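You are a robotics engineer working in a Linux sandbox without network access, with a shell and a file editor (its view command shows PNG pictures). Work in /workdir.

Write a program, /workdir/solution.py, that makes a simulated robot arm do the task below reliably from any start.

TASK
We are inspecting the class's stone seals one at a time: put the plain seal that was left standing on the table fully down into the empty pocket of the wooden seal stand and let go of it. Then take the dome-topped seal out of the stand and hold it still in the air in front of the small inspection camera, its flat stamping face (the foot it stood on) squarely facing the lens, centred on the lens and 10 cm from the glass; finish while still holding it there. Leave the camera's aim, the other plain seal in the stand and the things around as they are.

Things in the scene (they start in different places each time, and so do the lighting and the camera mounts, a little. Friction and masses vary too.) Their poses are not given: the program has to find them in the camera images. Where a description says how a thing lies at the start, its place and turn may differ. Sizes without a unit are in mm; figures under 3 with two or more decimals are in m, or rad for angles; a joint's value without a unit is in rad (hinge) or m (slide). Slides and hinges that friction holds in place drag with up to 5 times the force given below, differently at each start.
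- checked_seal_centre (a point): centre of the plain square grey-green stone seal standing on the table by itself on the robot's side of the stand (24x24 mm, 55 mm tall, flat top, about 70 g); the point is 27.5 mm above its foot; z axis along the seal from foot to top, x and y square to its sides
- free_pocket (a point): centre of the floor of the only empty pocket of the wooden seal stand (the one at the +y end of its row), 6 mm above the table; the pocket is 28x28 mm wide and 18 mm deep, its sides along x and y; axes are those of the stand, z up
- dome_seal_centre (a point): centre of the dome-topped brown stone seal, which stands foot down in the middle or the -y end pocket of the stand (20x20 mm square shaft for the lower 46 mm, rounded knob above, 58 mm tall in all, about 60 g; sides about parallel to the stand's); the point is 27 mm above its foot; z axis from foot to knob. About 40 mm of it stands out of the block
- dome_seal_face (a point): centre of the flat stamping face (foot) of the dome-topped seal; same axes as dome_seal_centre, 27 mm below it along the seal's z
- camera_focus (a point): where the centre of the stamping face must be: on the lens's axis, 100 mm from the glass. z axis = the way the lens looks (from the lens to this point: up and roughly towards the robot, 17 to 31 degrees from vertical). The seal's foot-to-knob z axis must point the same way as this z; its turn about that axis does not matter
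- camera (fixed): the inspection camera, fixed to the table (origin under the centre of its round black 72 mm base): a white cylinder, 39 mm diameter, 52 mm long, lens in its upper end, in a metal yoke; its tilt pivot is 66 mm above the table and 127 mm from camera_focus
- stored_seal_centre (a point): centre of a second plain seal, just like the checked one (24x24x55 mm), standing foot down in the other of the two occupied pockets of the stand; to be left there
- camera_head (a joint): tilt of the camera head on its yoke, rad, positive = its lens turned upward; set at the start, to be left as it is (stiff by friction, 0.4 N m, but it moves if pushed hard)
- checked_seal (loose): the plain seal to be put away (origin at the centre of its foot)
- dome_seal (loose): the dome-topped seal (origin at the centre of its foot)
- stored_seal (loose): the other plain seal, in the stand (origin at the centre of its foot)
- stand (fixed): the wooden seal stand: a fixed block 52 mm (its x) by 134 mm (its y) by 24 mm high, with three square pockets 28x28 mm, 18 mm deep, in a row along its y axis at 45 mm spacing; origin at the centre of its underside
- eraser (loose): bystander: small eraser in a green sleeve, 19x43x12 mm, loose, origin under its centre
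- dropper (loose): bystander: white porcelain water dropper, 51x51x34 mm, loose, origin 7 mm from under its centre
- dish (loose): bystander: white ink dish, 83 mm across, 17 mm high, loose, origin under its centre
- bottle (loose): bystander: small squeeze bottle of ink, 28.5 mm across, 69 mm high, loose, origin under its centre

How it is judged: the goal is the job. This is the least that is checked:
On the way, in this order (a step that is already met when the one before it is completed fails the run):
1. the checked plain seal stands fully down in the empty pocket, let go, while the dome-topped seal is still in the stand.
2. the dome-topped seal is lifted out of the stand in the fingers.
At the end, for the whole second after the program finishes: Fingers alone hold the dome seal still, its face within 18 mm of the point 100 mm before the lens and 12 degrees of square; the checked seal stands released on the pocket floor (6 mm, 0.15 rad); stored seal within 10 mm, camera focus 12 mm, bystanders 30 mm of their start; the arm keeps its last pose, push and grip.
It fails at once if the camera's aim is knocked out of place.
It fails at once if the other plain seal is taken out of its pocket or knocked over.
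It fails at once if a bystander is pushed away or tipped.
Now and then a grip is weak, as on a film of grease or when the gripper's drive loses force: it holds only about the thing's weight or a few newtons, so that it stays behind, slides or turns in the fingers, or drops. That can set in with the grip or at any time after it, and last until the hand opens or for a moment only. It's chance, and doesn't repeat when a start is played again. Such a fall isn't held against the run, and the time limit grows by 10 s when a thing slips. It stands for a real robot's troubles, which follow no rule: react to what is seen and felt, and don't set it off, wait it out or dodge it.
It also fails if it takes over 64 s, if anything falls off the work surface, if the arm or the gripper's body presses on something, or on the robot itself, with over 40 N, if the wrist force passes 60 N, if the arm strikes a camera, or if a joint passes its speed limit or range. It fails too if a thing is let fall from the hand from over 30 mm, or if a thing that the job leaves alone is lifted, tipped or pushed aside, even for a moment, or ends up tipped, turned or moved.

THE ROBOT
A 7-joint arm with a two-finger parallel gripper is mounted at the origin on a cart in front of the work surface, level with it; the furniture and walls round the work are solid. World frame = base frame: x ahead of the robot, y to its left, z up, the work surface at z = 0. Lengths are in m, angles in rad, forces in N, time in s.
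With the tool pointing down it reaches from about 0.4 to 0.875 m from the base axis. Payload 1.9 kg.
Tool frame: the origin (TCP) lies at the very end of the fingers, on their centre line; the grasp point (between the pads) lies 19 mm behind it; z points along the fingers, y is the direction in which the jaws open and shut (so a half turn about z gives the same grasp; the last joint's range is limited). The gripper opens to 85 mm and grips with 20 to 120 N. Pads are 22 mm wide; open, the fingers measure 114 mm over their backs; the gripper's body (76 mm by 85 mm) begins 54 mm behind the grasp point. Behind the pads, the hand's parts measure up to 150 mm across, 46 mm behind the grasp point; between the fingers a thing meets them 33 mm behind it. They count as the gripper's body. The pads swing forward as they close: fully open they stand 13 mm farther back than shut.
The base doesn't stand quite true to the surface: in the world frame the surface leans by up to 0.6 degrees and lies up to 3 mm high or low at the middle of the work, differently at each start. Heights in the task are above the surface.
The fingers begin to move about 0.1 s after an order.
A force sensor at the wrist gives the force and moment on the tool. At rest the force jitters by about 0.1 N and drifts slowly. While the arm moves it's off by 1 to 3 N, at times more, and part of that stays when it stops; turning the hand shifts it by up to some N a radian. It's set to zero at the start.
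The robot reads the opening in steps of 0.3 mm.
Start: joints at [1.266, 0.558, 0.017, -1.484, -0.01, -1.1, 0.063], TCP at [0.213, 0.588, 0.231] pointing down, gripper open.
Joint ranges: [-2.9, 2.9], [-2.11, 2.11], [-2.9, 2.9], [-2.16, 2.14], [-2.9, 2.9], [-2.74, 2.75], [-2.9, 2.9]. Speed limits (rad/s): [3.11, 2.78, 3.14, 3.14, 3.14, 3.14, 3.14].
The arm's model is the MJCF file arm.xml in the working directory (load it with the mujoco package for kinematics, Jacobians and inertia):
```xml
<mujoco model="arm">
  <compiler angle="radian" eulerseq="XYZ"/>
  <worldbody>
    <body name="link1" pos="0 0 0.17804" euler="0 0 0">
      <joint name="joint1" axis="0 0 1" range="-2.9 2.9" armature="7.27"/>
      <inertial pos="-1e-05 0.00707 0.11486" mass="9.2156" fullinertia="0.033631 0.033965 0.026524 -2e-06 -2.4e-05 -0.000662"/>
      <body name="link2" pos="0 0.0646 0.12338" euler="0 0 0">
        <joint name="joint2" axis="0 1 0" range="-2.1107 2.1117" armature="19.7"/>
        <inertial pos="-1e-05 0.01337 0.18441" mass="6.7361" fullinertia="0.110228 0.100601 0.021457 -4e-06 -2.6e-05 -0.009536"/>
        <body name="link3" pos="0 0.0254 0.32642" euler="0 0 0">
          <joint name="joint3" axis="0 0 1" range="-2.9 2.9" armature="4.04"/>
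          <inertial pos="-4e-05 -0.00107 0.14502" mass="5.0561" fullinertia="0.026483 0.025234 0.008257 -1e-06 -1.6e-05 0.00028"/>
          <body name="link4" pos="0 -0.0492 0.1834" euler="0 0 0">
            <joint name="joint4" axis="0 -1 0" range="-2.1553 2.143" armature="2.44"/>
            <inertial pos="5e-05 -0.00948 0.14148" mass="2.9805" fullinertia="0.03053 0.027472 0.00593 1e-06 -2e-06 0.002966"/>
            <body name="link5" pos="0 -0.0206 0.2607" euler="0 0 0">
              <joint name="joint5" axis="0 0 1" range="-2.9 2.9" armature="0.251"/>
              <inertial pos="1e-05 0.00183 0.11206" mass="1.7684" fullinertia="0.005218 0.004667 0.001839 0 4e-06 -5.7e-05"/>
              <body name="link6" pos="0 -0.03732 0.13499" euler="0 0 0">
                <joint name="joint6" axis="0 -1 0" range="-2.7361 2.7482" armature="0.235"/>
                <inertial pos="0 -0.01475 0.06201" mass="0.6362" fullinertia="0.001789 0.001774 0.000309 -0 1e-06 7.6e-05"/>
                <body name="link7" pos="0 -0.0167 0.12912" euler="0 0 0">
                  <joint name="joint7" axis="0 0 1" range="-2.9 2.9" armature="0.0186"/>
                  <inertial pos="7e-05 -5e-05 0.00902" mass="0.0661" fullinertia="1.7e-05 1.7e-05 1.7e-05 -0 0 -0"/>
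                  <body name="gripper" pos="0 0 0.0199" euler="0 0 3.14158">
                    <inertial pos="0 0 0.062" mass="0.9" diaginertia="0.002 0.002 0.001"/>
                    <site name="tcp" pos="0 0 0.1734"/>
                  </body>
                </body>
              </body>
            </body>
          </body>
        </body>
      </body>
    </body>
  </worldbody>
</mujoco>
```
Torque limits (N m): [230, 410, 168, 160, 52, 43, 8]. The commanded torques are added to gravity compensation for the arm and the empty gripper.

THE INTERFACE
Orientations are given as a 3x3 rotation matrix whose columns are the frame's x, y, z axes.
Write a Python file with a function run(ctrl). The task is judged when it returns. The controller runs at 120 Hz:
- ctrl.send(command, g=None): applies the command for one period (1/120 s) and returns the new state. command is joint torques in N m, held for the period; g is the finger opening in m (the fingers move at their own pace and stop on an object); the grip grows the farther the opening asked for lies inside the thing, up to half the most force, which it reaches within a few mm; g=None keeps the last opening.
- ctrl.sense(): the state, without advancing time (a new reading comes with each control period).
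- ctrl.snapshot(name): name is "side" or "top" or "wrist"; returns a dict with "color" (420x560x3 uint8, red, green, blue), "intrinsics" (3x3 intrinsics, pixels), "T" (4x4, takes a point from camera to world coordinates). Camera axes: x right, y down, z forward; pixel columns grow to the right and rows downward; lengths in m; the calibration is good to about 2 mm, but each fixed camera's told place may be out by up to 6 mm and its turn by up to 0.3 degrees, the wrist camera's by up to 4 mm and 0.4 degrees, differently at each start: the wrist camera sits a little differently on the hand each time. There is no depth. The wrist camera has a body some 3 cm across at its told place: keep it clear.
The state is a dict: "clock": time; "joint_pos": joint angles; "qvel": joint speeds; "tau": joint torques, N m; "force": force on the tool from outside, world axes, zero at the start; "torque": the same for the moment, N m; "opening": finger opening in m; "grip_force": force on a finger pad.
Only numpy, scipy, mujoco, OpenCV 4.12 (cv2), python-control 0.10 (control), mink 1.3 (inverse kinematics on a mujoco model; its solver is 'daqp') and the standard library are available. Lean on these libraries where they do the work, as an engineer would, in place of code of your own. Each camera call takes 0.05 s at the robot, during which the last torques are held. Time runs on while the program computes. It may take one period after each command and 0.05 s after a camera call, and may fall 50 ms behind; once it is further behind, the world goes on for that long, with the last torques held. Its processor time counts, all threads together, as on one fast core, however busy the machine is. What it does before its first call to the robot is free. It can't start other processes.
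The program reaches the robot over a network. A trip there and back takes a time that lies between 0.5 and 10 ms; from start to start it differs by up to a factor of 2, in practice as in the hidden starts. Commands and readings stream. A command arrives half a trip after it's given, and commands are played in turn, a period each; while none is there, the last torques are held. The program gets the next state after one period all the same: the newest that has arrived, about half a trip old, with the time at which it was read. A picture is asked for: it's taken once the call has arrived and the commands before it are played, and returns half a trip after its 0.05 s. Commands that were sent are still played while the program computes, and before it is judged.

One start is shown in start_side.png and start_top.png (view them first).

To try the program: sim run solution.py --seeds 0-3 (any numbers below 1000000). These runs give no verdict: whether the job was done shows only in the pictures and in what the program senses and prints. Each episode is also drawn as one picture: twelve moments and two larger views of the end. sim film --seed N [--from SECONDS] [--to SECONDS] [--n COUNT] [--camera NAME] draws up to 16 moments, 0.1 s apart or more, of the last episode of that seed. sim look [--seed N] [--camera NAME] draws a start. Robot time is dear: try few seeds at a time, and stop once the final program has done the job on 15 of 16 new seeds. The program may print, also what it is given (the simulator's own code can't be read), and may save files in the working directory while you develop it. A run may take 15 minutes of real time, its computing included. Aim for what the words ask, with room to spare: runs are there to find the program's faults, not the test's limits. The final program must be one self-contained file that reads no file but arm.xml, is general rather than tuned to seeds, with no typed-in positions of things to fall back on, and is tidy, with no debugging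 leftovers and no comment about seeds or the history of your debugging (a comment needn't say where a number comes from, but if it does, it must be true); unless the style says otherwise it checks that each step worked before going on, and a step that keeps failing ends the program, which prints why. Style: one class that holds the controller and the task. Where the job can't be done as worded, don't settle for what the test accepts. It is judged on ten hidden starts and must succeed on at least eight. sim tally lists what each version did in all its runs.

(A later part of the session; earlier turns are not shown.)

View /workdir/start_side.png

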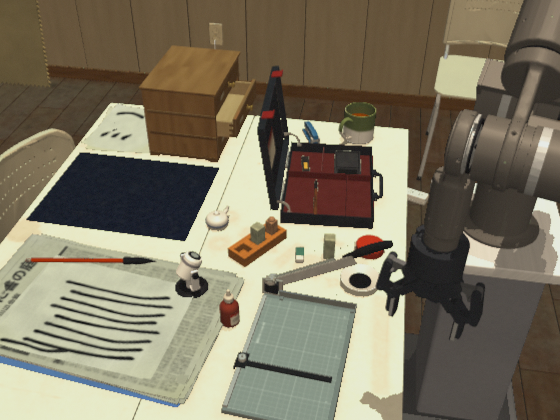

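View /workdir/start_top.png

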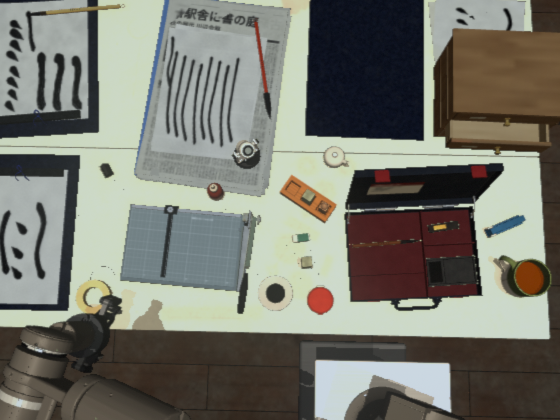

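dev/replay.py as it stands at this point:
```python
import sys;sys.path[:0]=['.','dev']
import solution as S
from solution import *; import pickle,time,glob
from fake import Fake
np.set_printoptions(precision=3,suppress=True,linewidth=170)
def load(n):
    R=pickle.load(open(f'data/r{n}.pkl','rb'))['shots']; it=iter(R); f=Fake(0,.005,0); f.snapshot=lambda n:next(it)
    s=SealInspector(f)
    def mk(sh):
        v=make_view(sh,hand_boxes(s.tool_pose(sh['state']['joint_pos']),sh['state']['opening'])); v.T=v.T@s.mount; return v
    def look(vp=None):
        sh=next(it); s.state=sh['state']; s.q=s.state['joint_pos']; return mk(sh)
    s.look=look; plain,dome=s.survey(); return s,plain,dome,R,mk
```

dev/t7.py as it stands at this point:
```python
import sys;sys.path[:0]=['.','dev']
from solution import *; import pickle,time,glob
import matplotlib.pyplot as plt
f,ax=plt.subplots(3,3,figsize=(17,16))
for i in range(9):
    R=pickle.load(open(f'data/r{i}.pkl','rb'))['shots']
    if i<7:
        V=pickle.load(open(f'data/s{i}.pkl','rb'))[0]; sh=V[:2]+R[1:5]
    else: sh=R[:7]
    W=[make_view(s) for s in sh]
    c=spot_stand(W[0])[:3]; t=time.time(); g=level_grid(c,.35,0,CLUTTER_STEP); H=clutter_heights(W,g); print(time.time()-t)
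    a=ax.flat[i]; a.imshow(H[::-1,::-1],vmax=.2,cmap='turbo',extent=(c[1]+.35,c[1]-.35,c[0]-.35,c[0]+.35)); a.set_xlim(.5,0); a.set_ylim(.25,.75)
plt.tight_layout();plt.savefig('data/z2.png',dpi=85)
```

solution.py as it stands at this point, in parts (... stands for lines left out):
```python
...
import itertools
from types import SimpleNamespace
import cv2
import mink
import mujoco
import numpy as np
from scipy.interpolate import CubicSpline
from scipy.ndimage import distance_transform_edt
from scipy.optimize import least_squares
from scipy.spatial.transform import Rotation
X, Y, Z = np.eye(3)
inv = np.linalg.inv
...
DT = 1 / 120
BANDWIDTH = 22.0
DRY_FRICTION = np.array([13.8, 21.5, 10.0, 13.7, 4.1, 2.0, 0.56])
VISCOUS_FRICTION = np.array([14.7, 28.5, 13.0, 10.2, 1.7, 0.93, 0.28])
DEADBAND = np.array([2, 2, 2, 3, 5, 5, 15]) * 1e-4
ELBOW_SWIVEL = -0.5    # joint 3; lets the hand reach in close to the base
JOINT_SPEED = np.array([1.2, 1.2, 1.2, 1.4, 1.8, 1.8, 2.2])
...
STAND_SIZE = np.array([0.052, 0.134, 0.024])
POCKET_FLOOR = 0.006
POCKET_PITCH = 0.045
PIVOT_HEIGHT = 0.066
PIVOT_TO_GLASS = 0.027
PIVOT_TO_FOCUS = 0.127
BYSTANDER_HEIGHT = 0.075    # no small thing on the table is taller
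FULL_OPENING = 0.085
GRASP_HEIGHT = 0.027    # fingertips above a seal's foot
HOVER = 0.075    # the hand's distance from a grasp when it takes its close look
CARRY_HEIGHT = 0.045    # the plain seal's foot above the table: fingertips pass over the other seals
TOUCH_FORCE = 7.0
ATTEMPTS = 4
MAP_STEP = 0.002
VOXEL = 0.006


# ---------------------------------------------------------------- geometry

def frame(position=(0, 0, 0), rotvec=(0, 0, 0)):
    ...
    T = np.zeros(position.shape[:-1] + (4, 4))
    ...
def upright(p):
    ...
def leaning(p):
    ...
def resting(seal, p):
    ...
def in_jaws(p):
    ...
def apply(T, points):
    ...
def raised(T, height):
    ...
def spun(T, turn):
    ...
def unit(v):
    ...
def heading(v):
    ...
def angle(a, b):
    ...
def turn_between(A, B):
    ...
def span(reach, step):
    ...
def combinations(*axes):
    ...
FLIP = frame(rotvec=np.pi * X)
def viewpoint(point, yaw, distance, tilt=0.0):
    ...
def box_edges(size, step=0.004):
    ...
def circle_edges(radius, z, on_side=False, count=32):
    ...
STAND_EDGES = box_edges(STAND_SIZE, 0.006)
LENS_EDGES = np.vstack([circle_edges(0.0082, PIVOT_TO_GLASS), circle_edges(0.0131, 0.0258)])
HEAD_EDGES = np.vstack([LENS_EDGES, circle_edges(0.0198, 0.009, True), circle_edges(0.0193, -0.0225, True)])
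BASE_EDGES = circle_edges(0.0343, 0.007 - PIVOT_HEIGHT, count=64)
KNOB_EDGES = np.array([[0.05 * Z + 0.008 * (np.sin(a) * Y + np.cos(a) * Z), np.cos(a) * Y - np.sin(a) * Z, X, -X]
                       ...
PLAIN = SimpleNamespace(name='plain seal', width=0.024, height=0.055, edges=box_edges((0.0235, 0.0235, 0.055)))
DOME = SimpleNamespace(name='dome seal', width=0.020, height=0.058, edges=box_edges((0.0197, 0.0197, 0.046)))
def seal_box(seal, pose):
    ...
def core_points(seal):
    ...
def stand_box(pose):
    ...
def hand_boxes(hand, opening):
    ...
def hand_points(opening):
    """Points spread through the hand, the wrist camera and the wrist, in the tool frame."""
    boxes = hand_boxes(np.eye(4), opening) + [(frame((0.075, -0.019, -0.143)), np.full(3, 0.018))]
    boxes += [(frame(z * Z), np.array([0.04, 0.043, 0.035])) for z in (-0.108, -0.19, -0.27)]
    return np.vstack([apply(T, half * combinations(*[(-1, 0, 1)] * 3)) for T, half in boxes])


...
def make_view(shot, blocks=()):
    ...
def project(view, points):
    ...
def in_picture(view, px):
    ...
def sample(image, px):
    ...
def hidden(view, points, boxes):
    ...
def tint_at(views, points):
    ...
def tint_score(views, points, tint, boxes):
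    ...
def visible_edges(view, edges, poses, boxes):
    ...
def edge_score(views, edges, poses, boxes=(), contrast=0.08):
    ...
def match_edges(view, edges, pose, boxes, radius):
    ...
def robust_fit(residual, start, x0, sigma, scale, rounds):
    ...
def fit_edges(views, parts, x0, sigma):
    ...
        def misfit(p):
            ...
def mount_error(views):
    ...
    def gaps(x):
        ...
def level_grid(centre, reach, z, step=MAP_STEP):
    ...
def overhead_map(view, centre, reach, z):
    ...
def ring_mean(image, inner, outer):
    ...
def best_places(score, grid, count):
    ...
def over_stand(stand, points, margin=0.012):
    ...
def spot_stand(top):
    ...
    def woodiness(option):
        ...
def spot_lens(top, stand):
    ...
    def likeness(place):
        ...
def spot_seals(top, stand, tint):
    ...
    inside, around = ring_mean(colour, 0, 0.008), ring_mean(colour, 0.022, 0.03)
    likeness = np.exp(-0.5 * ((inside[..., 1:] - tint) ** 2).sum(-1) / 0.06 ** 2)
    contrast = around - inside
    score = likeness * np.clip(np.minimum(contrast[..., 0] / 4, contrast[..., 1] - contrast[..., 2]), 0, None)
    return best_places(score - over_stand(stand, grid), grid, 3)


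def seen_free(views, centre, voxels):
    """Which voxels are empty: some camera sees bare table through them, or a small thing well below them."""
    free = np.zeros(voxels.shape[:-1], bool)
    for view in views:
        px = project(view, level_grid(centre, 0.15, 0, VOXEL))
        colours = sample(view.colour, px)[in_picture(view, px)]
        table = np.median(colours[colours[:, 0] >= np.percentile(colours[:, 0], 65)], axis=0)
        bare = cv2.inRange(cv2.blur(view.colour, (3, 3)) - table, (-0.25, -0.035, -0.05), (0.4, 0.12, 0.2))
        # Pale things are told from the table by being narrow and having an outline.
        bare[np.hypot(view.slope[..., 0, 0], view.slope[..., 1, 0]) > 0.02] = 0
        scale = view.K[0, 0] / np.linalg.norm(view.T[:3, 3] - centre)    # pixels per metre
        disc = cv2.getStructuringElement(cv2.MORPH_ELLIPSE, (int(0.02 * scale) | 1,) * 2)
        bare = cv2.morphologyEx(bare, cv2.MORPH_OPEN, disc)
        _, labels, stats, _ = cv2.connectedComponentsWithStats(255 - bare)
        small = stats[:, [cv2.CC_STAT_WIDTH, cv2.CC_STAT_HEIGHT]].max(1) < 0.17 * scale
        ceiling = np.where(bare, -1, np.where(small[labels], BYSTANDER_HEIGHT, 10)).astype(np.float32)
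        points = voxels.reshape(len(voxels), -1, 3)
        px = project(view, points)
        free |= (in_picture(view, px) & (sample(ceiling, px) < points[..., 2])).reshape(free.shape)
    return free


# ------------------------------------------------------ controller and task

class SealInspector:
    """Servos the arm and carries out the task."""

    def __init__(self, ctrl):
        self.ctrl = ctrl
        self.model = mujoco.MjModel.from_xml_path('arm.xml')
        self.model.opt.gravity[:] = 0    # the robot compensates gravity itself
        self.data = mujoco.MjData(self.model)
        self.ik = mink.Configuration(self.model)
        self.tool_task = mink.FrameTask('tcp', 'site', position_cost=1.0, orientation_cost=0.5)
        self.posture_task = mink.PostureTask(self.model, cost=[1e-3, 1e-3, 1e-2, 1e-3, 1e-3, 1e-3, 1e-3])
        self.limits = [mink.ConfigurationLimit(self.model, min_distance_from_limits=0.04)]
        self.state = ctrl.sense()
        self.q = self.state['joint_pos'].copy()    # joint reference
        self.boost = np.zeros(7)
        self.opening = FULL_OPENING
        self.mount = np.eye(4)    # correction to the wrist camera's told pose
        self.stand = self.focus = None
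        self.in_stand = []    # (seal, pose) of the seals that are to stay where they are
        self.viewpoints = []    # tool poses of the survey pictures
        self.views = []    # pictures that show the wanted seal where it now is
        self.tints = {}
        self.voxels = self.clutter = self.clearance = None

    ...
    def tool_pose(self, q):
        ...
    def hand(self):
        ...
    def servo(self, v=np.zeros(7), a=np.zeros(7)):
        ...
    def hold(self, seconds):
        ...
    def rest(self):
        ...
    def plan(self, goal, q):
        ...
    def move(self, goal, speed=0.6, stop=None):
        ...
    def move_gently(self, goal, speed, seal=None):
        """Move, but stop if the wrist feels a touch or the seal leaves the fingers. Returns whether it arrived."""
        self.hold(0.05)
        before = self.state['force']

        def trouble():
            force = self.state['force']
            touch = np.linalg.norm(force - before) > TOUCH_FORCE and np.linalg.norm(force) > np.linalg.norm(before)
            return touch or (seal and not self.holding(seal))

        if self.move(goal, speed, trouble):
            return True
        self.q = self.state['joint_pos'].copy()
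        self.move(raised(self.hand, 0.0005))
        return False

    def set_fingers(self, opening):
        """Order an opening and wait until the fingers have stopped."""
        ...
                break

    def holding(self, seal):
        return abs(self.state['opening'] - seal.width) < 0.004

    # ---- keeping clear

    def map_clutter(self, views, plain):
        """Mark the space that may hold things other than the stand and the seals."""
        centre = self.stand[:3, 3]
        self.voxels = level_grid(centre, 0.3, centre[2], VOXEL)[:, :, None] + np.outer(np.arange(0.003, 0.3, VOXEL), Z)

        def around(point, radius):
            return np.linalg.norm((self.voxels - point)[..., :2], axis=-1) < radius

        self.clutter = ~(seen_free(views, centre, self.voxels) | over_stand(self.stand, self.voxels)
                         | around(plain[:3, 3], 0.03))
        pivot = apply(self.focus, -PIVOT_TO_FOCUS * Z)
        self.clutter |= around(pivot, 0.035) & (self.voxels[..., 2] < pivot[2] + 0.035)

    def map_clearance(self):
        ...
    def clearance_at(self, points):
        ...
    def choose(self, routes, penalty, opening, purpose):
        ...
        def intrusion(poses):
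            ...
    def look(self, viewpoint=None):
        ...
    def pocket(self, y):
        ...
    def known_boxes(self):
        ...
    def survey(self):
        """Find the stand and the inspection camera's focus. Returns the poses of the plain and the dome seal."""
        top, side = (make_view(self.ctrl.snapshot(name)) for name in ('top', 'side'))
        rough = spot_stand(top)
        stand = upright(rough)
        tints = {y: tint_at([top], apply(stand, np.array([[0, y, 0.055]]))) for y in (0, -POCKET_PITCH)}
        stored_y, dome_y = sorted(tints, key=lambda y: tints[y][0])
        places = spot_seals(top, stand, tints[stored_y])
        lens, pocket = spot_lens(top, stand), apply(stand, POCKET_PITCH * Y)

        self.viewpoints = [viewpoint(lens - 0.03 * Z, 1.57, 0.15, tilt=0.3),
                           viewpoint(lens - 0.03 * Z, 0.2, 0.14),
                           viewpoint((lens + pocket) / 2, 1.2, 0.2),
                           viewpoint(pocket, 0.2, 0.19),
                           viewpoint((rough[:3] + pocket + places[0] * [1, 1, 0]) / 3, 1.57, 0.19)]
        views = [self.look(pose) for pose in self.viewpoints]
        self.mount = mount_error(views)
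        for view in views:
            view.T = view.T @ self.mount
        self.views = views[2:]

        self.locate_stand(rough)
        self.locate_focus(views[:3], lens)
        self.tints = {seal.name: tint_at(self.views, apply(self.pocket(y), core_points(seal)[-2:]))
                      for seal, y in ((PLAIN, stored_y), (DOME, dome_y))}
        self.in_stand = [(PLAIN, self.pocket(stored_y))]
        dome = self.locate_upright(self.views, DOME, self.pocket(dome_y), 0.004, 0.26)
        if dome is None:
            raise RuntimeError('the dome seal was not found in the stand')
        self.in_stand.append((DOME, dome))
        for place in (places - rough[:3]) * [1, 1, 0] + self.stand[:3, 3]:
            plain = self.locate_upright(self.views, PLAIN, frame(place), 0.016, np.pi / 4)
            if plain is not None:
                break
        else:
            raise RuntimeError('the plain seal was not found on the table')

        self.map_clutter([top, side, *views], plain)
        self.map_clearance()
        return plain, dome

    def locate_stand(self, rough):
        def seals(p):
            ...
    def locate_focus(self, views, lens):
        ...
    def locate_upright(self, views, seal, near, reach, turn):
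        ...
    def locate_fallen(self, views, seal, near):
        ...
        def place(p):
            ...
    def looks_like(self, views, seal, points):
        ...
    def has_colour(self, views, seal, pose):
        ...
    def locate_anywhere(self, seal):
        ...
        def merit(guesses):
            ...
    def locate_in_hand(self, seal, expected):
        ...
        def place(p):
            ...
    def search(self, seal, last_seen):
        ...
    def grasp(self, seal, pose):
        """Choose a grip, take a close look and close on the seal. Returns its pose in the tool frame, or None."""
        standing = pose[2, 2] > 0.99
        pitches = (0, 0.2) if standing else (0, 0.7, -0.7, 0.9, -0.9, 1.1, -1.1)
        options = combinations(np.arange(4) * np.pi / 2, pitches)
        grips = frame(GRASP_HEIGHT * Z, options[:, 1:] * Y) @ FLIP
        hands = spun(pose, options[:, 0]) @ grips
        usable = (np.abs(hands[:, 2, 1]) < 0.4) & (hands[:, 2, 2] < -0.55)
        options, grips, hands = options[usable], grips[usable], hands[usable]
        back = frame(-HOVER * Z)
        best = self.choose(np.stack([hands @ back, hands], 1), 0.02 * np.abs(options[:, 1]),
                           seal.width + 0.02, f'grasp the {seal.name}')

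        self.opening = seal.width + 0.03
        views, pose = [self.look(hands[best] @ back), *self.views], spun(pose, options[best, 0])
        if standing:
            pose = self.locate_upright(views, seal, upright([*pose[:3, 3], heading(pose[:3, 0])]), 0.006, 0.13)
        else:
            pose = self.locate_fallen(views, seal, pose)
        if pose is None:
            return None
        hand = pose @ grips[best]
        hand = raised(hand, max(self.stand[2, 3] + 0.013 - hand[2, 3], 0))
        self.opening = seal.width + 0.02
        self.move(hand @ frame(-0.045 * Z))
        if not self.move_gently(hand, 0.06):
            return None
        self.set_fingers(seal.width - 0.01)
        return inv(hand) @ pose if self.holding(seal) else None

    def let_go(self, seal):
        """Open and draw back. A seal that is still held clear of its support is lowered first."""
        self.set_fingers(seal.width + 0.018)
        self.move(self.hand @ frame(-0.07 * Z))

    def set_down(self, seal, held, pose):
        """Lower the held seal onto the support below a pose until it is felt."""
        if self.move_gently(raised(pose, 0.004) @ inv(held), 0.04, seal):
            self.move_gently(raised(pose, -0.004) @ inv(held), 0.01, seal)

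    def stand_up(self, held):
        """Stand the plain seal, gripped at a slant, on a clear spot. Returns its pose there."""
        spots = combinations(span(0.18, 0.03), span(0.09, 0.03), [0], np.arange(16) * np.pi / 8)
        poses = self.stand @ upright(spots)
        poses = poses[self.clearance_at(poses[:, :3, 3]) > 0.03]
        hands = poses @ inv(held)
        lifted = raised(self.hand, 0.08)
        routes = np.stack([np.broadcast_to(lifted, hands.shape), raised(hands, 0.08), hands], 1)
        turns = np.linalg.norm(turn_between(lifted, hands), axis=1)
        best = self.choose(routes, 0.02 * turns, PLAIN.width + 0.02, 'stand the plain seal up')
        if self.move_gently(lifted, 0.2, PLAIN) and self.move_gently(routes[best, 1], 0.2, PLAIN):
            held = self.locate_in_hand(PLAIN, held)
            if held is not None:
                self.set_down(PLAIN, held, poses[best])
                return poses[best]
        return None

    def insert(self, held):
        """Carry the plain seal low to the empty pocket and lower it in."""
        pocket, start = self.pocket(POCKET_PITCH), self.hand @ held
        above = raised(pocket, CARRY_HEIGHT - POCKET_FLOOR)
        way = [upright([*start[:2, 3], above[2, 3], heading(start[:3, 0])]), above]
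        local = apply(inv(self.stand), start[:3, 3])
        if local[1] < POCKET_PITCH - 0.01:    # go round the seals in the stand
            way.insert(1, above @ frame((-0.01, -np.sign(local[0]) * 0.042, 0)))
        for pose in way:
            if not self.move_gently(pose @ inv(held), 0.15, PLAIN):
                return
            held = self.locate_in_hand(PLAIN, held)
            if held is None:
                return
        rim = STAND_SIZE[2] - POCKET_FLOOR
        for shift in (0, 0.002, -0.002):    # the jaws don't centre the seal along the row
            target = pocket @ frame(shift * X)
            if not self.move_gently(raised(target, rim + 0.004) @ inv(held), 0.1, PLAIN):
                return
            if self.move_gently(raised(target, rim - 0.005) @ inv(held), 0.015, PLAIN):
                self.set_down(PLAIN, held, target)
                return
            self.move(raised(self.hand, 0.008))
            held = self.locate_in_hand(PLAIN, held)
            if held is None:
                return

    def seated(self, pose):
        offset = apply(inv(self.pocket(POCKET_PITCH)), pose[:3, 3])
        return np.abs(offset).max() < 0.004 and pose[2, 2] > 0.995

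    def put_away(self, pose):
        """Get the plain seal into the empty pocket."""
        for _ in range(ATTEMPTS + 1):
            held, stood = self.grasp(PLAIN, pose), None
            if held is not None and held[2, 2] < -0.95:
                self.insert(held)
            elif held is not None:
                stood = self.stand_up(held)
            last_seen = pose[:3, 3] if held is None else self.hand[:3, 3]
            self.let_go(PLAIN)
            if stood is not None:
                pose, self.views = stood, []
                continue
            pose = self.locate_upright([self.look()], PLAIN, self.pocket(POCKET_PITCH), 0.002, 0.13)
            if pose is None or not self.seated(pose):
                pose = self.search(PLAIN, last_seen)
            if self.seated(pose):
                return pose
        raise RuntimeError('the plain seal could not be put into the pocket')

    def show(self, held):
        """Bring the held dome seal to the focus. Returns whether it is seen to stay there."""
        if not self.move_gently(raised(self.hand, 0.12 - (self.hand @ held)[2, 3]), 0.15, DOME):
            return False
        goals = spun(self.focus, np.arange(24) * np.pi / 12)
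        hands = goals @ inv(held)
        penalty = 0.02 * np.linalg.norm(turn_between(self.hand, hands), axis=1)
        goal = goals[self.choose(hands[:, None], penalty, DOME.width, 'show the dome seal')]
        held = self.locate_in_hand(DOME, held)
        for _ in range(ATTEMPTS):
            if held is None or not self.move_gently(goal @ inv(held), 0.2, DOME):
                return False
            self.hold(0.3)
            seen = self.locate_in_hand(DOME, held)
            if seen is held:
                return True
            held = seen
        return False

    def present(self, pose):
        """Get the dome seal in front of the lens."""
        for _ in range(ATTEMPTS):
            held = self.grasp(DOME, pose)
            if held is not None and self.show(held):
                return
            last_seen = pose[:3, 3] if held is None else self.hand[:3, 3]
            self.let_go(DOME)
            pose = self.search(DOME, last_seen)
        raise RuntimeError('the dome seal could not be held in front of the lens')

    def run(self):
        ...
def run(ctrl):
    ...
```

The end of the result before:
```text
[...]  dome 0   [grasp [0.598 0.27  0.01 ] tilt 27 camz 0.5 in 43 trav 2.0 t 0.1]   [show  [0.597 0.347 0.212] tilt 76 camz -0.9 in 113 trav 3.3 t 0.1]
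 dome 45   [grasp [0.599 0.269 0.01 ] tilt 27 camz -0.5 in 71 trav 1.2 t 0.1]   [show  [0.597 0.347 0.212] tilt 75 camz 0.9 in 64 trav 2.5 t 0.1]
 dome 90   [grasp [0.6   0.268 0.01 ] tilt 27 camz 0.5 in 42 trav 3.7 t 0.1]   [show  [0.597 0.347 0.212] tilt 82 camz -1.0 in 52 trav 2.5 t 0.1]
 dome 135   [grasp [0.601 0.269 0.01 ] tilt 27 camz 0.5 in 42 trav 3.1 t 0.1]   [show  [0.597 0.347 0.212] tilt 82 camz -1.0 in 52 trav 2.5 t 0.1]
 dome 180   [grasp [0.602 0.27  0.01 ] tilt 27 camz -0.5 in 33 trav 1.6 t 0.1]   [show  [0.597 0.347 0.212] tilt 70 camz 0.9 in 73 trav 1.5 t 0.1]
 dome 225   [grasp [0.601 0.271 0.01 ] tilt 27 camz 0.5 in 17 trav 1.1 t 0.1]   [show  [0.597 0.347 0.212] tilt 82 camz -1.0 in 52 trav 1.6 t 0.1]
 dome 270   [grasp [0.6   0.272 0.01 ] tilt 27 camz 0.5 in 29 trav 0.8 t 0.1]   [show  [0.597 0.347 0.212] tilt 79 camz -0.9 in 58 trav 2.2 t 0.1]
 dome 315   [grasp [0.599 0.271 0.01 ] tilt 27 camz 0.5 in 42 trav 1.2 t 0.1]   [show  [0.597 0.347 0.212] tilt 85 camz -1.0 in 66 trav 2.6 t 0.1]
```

```bash
cd /workdir; python - <<'E'
s=open('solution.py').read()
def rep(a,b):
    global s
    assert a in s,a
    s=s.replace(a,b)
rep("(0, 0.7, -0.7, 0.9, -0.9, 1.1, -1.1)","(0, 0.8, -0.8, 1.0, -1.0)")
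rep("0.02 * np.abs(options[:, 1])","2 * options[:, 1] ** 4 + 0.1 * np.abs(options[:, 1])")
rep("for z in (-0.108, -0.19, -0.27)]\n","for z in (-0.108, -0.19, -0.27)]\n    boxes += [(frame(-0.33 * Z), np.full(3, 0.06))]\n")
rep("penalty = 0.02 * np.linalg.norm(turn_between(self.hand, hands), axis=1)","penalty = 0.1 * np.linalg.norm(turn_between(self.hand, hands), axis=1) + 3 * hands[:, 2, 2]")
open('solution.py','w').write(s)
E
python dev/t9.py | cut -c1-170; sim run dev/dbg.py --seeds 7-8
```

```text

 plai 0   [grasp [0.393 0.246 0.012] tilt 44 camz 0.7 in 23 trav 2.2 t 0.1]   [stand [0.538 0.14  0.026] tilt 46 camz -0.7 in 10 trav 2.5 t 0.3]
 plai 45   [grasp [0.393 0.246 0.012] tilt 44 camz 0.7 in 56 trav 2.9 t 0.1]   [stand [0.538 0.14  0.026] tilt 46 camz -0.7 in 10 trav 2.8 t 0.3]
 plai 90   [grasp [0.394 0.245 0.012] tilt 44 camz 0.7 in 89 trav 3.9 t 0.1]   [stand [0.508 0.141 0.026] tilt 46 camz -0.7 in 15 trav 3.5 t 0.4]
 plai 135   [grasp [0.394 0.246 0.012] tilt 44 camz -0.7 in 75 trav 1.1 t 0.1]   [stand [0.601 0.228 0.026] tilt 46 camz 0.7 in 19 trav 3.6 t 0.4]
 plai 180  FAIL the arm has no way to grasp the plain seal
 plai 225  FAIL the arm has no way to grasp the plain seal
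 plai 270   [grasp [0.394 0.246 0.012] tilt 44 camz -0.7 in 90 trav 1.8 t 0.0]   [stand [0.542 0.26  0.026] tilt 46 camz 0.7 in 9 trav 3.3 t 0.2]
 plai 315   [grasp [0.393 0.246 0.012] tilt 44 camz -0.7 in 41 trav 1.7 t 0.1]   [stand [0.538 0.14  0.026] tilt 46 camz 0.7 in 10 trav 2.3 t 0.2]
 dome 0   [grasp [0.598 0.24  0.01 ] tilt 44 camz 0.7 in 51 trav 3.0 t 0.1]   [show  [0.611 0.299 0.201] tilt 36 camz -0.5 in 128 trav 2.5 t 0.1]
 dome 45   [grasp [0.599 0.239 0.01 ] tilt 44 camz -0.7 in 98 trav 2.3 t 0.0]   [show  [0.611 0.299 0.201] tilt 27 camz 0.4 in 120 trav 3.1 t 0.1]
 dome 90   [grasp [0.6   0.238 0.01 ] tilt 44 camz 0.7 in 70 trav 3.7 t 0.1]   [show  [0.611 0.299 0.201] tilt 27 camz -0.4 in 137 trav 2.2 t 0.0]
 dome 135   [grasp [0.601 0.239 0.01 ] tilt 44 camz 0.7 in 43 trav 3.7 t 0.1]   [show  [0.611 0.299 0.201] tilt 27 camz -0.4 in 137 trav 2.4 t 0.0]
 dome 180   [grasp [0.602 0.24  0.01 ] tilt 33 camz -0.5 in 12 trav 1.6 t 0.1]   [show  [0.611 0.299 0.201] tilt 77 camz 0.9 in 74 trav 2.1 t 0.1]
 dome 225   [grasp [0.601 0.241 0.01 ] tilt 44 camz 0.7 in 46 trav 1.8 t 0.0]   [show  [0.611 0.299 0.201] tilt 27 camz -0.4 in 137 trav 2.4 t 0.0]
 dome 270   [grasp [0.6   0.242 0.01 ] tilt 44 camz 0.7 in 51 trav 1.3 t 0.0]   [show  [0.611 0.299 0.201] tilt 27 camz -0.4 in 137 trav 2.3 t 0.0]
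 dome 315   [grasp [0.599 0.241 0.01 ] tilt 44 camz 0.7 in 81 trav 1.7 t 0.1]   [show  [0.611 0.299 0.201] tilt 27 camz -0.4 in 137 trav 2.5 t 0.0]
 plai 0   [grasp [0.463 0.248 0.012] tilt 44 camz -0.7 in 20 trav 1.7 t 0.1]   [stand [0.355 0.209 0.027] tilt 46 camz 0.7 in 14 trav 3.3 t 0.4]
 plai 45   [grasp [0.463 0.247 0.012] tilt 44 camz 0.7 in 54 trav 2.9 t 0.0]   [stand [0.624 0.175 0.027] tilt 46 camz -0.7 in 17 trav 2.6 t 0.4]
 plai 90   [grasp [0.463 0.247 0.012] tilt 44 camz 0.7 in 74 trav 3.9 t 0.1]   [stand [0.595 0.182 0.027] tilt 46 camz -0.7 in 11 trav 2.5 t 0.3]
 plai 135   [grasp [0.464 0.247 0.012] tilt 44 camz -0.7 in 84 trav 1.1 t 0.1]   [stand [0.609 0.241 0.027] tilt 46 camz 0.7 in 12 trav 2.2 t 0.3]
 plai 180  FAIL the arm has no way to grasp the plain seal
 plai 225  FAIL the arm has no way to grasp the plain seal
 plai 270   [grasp [0.463 0.248 0.012] tilt 44 camz 0.7 in 62 trav 1.5 t 0.0]   [stand [0.362 0.238 0.027] tilt 46 camz -0.7 in 15 trav 3.0 t 0.3]
 plai 315   [grasp [0.463 0.248 0.012] tilt 44 camz -0.7 in 39 trav 1.8 t 0.1]   [stand [0.355 0.209 0.027] tilt 46 camz 0.7 in 14 trav 2.9 t 0.3]
 dome 0   [grasp [0.598 0.27  0.01 ] tilt 33 camz 0.5 in 65 trav 2.0 t 0.1]   [show  [0.597 0.347 0.212] tilt 38 camz -0.6 in 188 trav 3.2 t 0.1]
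 dome 45   [grasp [0.599 0.269 0.01 ] tilt 33 camz -0.5 in 98 trav 1.4 t 0.0]   [show  [0.597 0.347 0.212] tilt 48 camz 0.7 in 120 trav 2.3 t 0.1]
 dome 90   [grasp [0.6   0.268 0.01 ] tilt 44 camz 0.7 in 104 trav 3.8 t 0.1]   [show  [0.597 0.347 0.212] tilt 43 camz -0.6 in 113 trav 1.8 t 0.1]
 dome 135   [grasp [0.601 0.269 0.01 ] tilt 44 camz 0.7 in 94 trav 3.7 t 0.1]   [show  [0.597 0.347 0.212] tilt 43 camz -0.6 in 113 trav 1.9 t 0.0]
 dome 180   [grasp [0.602 0.27  0.01 ] tilt 33 camz -0.5 in 42 trav 2.0 t 0.1]   [show  [0.597 0.347 0.212] tilt 77 camz 1.0 in 89 trav 2.3 t 0.1]
 dome 225   [grasp [0.601 0.271 0.01 ] tilt 44 camz 0.7 in 38 trav 1.8 t 0.1]   [show  [0.597 0.347 0.212] tilt 43 camz -0.6 in 113 trav 2.6 t 0.0]
 dome 270   [grasp [0.6   0.272 0.01 ] tilt 44 camz 0.7 in 58 trav 1.1 t 0.1]   [show  [0.597 0.347 0.212] tilt 43 camz -0.6 in 113 trav 2.7 t 0.1]
 dome 315   [grasp [0.599 0.271 0.01 ] tilt 44 camz 0.7 in 83 trav 1.4 t 0.1]   [show  [0.597 0.347 0.212] tilt 43 camz -0.6 in 113 trav 2.9 t 0.1]
seed 7: ran (39.35 s, 3.46 s of it while the program computed)
  peaks (forces smoothed over 0.04 s; joint_speed as a share of its limit): {'wrist_N': 21.83, 'joint_speed': 0.68}
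  printed:
    mount [ 1.  -1.2  0.8] [ 2.5 -2.   4.5]
    8.2 locate_stand None [543.9 225.3   0.4] z[  0.   0. 100.] h-13 sup 0.88
    8.3 locate_focus None [606.3 352.  186.7] z[-33. -17.  93.] h-2 sup 0.92
    8.3 locate_upright [544.1 224.5   6.2] z[  0.   0. 100.] h75  sup 0.92
    8.8 locate_upright [409.7 262.7  -0.6] z[  0.   0. 100.] h20  sup 0.92
    9.2 choose 7 
    11.6 locate_upright [410.5 262.9   0.4] z[  0.   0. 100.] h-70  sup 0.86
    13.7 set_fingers None 23.2 60N
    13.7 grasp [ 5.4 -0.  26.5] z[-20.   0. -98.] h0 
    14.5 locate_in_hand [ 5.4 -0.  26.5] z[-20.   0. -98.] h0  sup 0.79 fit [-0.5 -0.5 33.7]
    16.6 locate_in_hand [ 5.4 -0.  26.5] z[-20.   0. -98.] h0  sup 0.79 fit [-0.7 -0.2 20.7]
    17.3 locate_in_hand [ 5.4 -0.  26.5] z[-20.   0. -98.] h0  sup 0.79 fit [-0.5 -0.7 44.3]
    20.3 move_gently False [-0.1  0.4  5.4]
    20.3 insert None 
    20.7 set_fingers None 42.0 0N
    21.3 locate_upright [553.8 269.8   8.1] z[  0.   0. 100.] h78  sup 0.94
    21.3 seated True 
    21.3 seated True 
    21.3 put_away [553.8 269.8   8.1] z[  0.   0. 100.] h78 
    21.5 choose 6 
    22.7 locate_upright [544.1 224.4   5.8] z[  0.   0. 100.] h-14  sup 0.85
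    24.9 set_fingers None 18.8 60N
    24.9 grasp [ 0.  0. 27.] z[   0.    0. -100.] h-0 
    25.7 move_gently False [ -0.1   0.2 -83.3]
    25.7 show False 
    26.1 set_fingers None 37.9 0N
    30.4 locate_fallen [542.6 229.5   2.8] z[ -0. -23.  97.] h90  sup 0.68
    30.4 locate_anywhere [542.6 229.5   2.8] z[ -0. -23.  97.] h90  sup 0.68
    30.4 search [542.6 229.5   2.8] z[ -0. -23.  97.] h90 
    30.4 choose 0 
    32.2 locate_fallen [542.1 229.9   3.4] z[  1. -23.  97.] h88  sup 0.65
    34.3 set_fingers None 20.2 58N
    34.3 grasp [ 0. -0. 27.] z[   0.    0. -100.] h0 
    35.8 choose 7 
    36.0 locate_in_hand [-6.7 -0.  24. ] z[ 20.   0. -98.] h-0  sup 0.70 fit [ -1.3   2.5 201.3]
    37.9 locate_in_hand [-6.7 -0.  24. ] z[ 20.   0. -98.] h-0  sup 0.65 fit [-0.1 -0.3  1.8]
    37.9 show True 
    37.9 present None 
    Done: the plain seal is in the pocket and the dome seal is held at the focus.
    saved 10
seed 8: ran (20.23 s, 2.6 s of it while the program computed)
  peaks (forces smoothed over 0.04 s; joint_speed as a share of its limit): {'wrist_N': 5.94, 'joint_speed': 0.68}
  printed:
    mount [ 0.7 -0.5  0.3] [ 4.2 -1.4 -4. ]
    7.9 locate_stand None [450.8 232.1  -0.8] z[  0.   0. 100.] h-2 sup 0.88
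    8.1 locate_focus None [620.6 306.3 177.9] z[-38. -27.  88.] h-3 sup 0.92
    8.1 locate_upright [451.6 232.2   4.7] z[  0.   0. 100.] h89  sup 0.93
    8.5 locate_upright [355.4 254.9  -1.3] z[  0.   0. 100.] h-6  sup 0.83
    9.0 choose 1 
    10.6 locate_upright [355.9 255.5   0.3] z[  0.   0. 100.] h-5  sup 0.75
    12.4 move_gently False [ 0.4 -1.5  1.6]
    12.4 grasp None 
    12.7 set_fingers None 42.0 0N
    13.3 locate_upright None  sup 0.52
    16.1 locate_fallen [354.9 254.9  -0.3] z[  2.   0. 100.] h-95  sup 0.85
    16.1 locate_anywhere [354.9 254.9  -0.3] z[  2.   0. 100.] h-95  sup 0.85
    16.1 search [354.9 254.9  -0.3] z[  2.   0. 100.] h-95 
    16.1 seated False 
    16.1 choose 7 
    18.5 locate_upright [356.1 255.    0.3] z[  0.   0. 100.] h176  sup 0.82
    Stopped: the arm cannot reach [0.4 0.3 0. ]
    saved 9
seed 7 drawn, picture: /workdir/pics/film_21_7.png
seed 8 drawn, picture: /workdir/pics/film_21_8.png
2 run
```

```bash
cd /workdir; python - <<'E'
s=open('solution.py').read()
def rep(a,b):
    global s
    assert a in s,a
    s=s.replace(a,b)
def cut(a,b,new):
    global s
    i=s.index(a); j=s.index(b,i); s=s[:i]+new+s[j:]
cut("def seen_free","# ------------------------------------------------------ controller",'''def pixels_across(view, length, place):
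    return int(length * view.K[0, 0] / np.linalg.norm(view.T[:3, 3] - place)) | 1


def bare_table(view, centre):
    """Mask of the pixels that show lit, bare table."""
    px = project(view, level_grid(centre, 0.15, 0, VOXEL))
    colours = sample(view.colour, px)[in_picture(view, px)]
    table = np.median(colours[colours[:, 0] >= np.percentile(colours[:, 0], 65)], axis=0)
    bare = cv2.inRange(cv2.blur(view.colour, (3, 3)) - table, (-0.25, -0.035, -0.05), (0.4, 0.12, 0.2))
    # Pale things are told from the table by being narrow and having an outline.
    bare[np.hypot(view.slope[..., 0, 0], view.slope[..., 1, 0]) > 0.02] = 0
    disc = cv2.getStructuringElement(cv2.MORPH_ELLIPSE, (pixels_across(view, 0.02, centre),) * 2)
    return cv2.morphologyEx(bare, cv2.MORPH_OPEN, disc)


def seen_free(top, others, centre, voxels):
    """Which voxels are empty: a camera sees bare table through them, or they lie well above small things."""
    def through(view, mask):
        px = project(view, voxels.reshape(len(voxels), -1, 3))
        return (in_picture(view, px) & (sample(mask, px) == 255)).reshape(voxels.shape[:-1])

    low = cv2.morphologyEx(bare_table(top, centre), cv2.MORPH_CLOSE, np.ones((pixels_across(top, 0.11, centre),) * 2))
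    free = through(top, low) & (voxels[..., 2] > BYSTANDER_HEIGHT)
    for view in (top, *others):
        free |= through(view, bare_table(view, centre))
    return free


''')
rep("def map_clutter(self, views, plain):","def map_clutter(self, top, views, plain):")
rep("seen_free(views, centre","seen_free(top, views, centre")
rep("self.map_clutter([top, side, *views], plain)","self.map_clutter(top, [side, *views], plain)")
rep("""        before = self.state['force']

""","""        before, start = self.state['force'], self.hand[:3, 3]

""")
rep("self.move(raised(self.hand, 0.0005))","self.move(frame(0.0005 * unit(start - self.hand[:3, 3])) @ self.hand)    # take the load off")
rep("""        pitches = (0, 0.2) if standing""","""        pitches = (0, 0.2, -0.2) if standing""")
rep("""        options, grips, hands = options[usable]""","""        if standing:    # jaws across the stand, or on the table along the free strip in front of it
            usable &= hands[:, :3, 0] @ (self.stand[:3, 1] if over_stand(self.stand, pose[:3, 3]) else Y) > 0.62
        options, grips, hands = options[usable]""")
rep("""        self.set_fingers(seal.width - 0.01)
""","""        self.set_fingers(seal.width - 0.01)
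        self.taken_from = hand
""")
rep("        self.tints = {}\n","        self.tints = {}\n        self.taken_from = None    # tool pose at the latest grasp\n")
cut("    def let_go(","    def stand_up",'''    def let_go(self, seal):
        self.set_fingers(seal.width + 0.018)
        self.move(self.hand @ frame(-0.07 * Z))

    def put_back(self, seal):
        """If the seal is still in the fingers, set it down where it was taken from."""
        if np.linalg.norm((self.hand - self.taken_from)[:2, 3]) > 0.005:
            for pose in (self.hand, self.taken_from):
                if self.holding(seal):
                    self.move_gently(raised(pose, max(0.125 - pose[2, 3], 0)), 0.15, seal)
        if self.holding(seal) and not self.set_down(seal, self.taken_from):
            if self.holding(seal) and np.linalg.norm((self.hand - self.taken_from)[:3, 3]) > 0.055:
                raise RuntimeError(f'the {seal.name} cannot be set down again')

    def set_down(self, seal, hand):
        """Lower the held seal to this tool pose and on until its support is felt. Returns whether it got there."""
        if not self.move_gently(raised(hand, 0.004), 0.04, seal):
            return False
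        self.move_gently(raised(hand, -0.004), 0.01, seal)
        return True

''')
rep("""            if held is not None:
                self.set_down(PLAIN, held, poses[best])
                return poses[best]""","""            if held is not None and self.set_down(PLAIN, poses[best] @ inv(held)):
                return poses[best]""")
i=s.index("    def insert"); j=s.index("    def seated"); b=s[i:j]
b=b.replace("                self.set_down(PLAIN, held, target)\n                return\n","                self.set_down(PLAIN, target @ inv(held))\n                return True\n").replace("return\n","return False\n").replace('lower it in."""','lower it in. Returns whether it went in."""').rstrip()+"\n        return False\n\n"
s=s[:i]+b+s[j:]
cut("    def put_away","    def show",'''    def give_up_grip(self, seal, pose, held):
        """After a failed try, empty the hand and find the seal again."""
        if held is not None:
            self.put_back(seal)
        last_seen = pose[:3, 3] if held is None else self.hand[:3, 3]
        self.let_go(seal)
        return self.search(seal, last_seen)

    def put_away(self, pose):
        """Get the plain seal into the empty pocket. Returns its pose there."""
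        for _ in range(ATTEMPTS):
            held = self.grasp(PLAIN, pose)
            slanted = held is not None and held[2, 2] > -0.9
            if slanted and (stood := self.stand_up(held)) is not None:
                self.let_go(PLAIN)
                pose, self.views = stood, []
            elif held is not None and not slanted and self.insert(held):
                self.let_go(PLAIN)
                pocket = self.pocket(POCKET_PITCH)
                pose = self.locate_upright([self.look()], PLAIN, pocket, 0.002, 0.13)
                if pose is None or not self.seated(pose):
                    pose = self.search(PLAIN, pocket[:3, 3])
            else:
                pose = self.give_up_grip(PLAIN, pose, held)
            if self.seated(pose):
                return pose
        raise RuntimeError('the plain seal could not be put into the pocket')

''')
cut("            last_seen = pose[:3, 3] if held is None else self.hand[:3, 3]\n            self.let_go(DOME)","        raise RuntimeError('the dome seal could not be held","            pose = self.give_up_grip(DOME, pose, held)\n")
rep("penalty = 0.1 * np.linalg.norm(turn_between(self.hand, hands), axis=1) + 3 * hands[:, 2, 2]","penalty = 0.7 * np.linalg.norm(turn_between(self.hand, hands), axis=1) + 5 * hands[:, 2, 2]")
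rep("ATTEMPTS = 4","ATTEMPTS = 5")
open('solution.py','w').write(s)
E
cat > dev/t10.py <<'E'
from replay import *
import matplotlib.pyplot as plt
class Stop(Exception): pass
f,ax=plt.subplots(2,3,figsize=(16,10))
for r,n in enumerate((9,10)):
  s,plain,dome,R,mk=load(n); q0=s.q.copy(); ch=SealInspector.choose
  for k,z in enumerate((9,16,28)):
        c=s.stand[:3,3]; a=ax[r,k]; a.imshow(s.clearance[::-1,::-1,z],vmax=.03,extent=(c[1]+.3,c[1]-.3,c[0]-.3,c[0]+.3)); a.set_title(f'{z*6+3}')
  def choose(routes,pen,op,purpose):
    b=ch(s,routes,pen,op,purpose); h=routes[b][-1]; print(f'  h{np.degrees(heading(h[:3,0])):.0f} lean{h[2,0]:.1f}',end=''); raise Stop
  s.choose=choose
  for xy in (plain[:2,3],(.37,.265),(.37,.16),(.47,.15)):
    print('\n',xy,end='')
    for yaw in (0,20,35,42,48,55,70):
        try: s.grasp(PLAIN,upright([*xy,0,np.radians(yaw)]))
        except Stop: pass
        except RuntimeError: print(' FAIL',end='')
plt.tight_layout();plt.savefig('data/z2.png',dpi=85)
E
python dev/t10.py
```

View /workdir/data/z2.png

```text

 [0.355 0.255]  h90 lean0.2  h110 lean0.2  h125 lean0.2  h132 lean0.2  h138 lean0.2  h55 lean0.2  h70 lean0.2
 (0.37, 0.265)  h90 lean0.2  h110 lean0.2  h125 lean0.2  h132 lean0.2  h138 lean0.2  h55 lean0.2  h70 lean0.2
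 (0.37, 0.16)  h90 lean-0.2  h110 lean-0.2  h125 lean-0.2  h42 lean-0.2  h48 lean-0.2  h55 lean-0.2  h70 lean-0.2
 (0.47, 0.15)  h90 lean-0.2  h110 lean-0.2  h125 lean-0.2  h132 lean-0.2  h138 lean-0.2  h55 lean-0.2  h70 lean-0.2
 [0.41  0.263]  h90 lean0.2  h110 lean0.2  h125 lean0.2  h132 lean0.2  h138 lean0.2  h55 lean0.2  h70 lean0.2
 (0.37, 0.265)  h90 lean0.2  h110 lean0.2  h125 lean0.2  h132 lean0.2  h138 lean0.2  h55 lean0.2  h70 lean0.2
 (0.37, 0.16)  h90 lean-0.2  h110 lean-0.2  h125 lean-0.2  h132 lean-0.2  h138 lean-0.2  h55 lean-0.2  h70 lean-0.2
 (0.47, 0.15)  h90 lean-0.2  h110 lean-0.2  h125 lean-0.2  h132 lean-0.2  h48 lean-0.2  h55 lean-0.2  h70 lean-0.2
```

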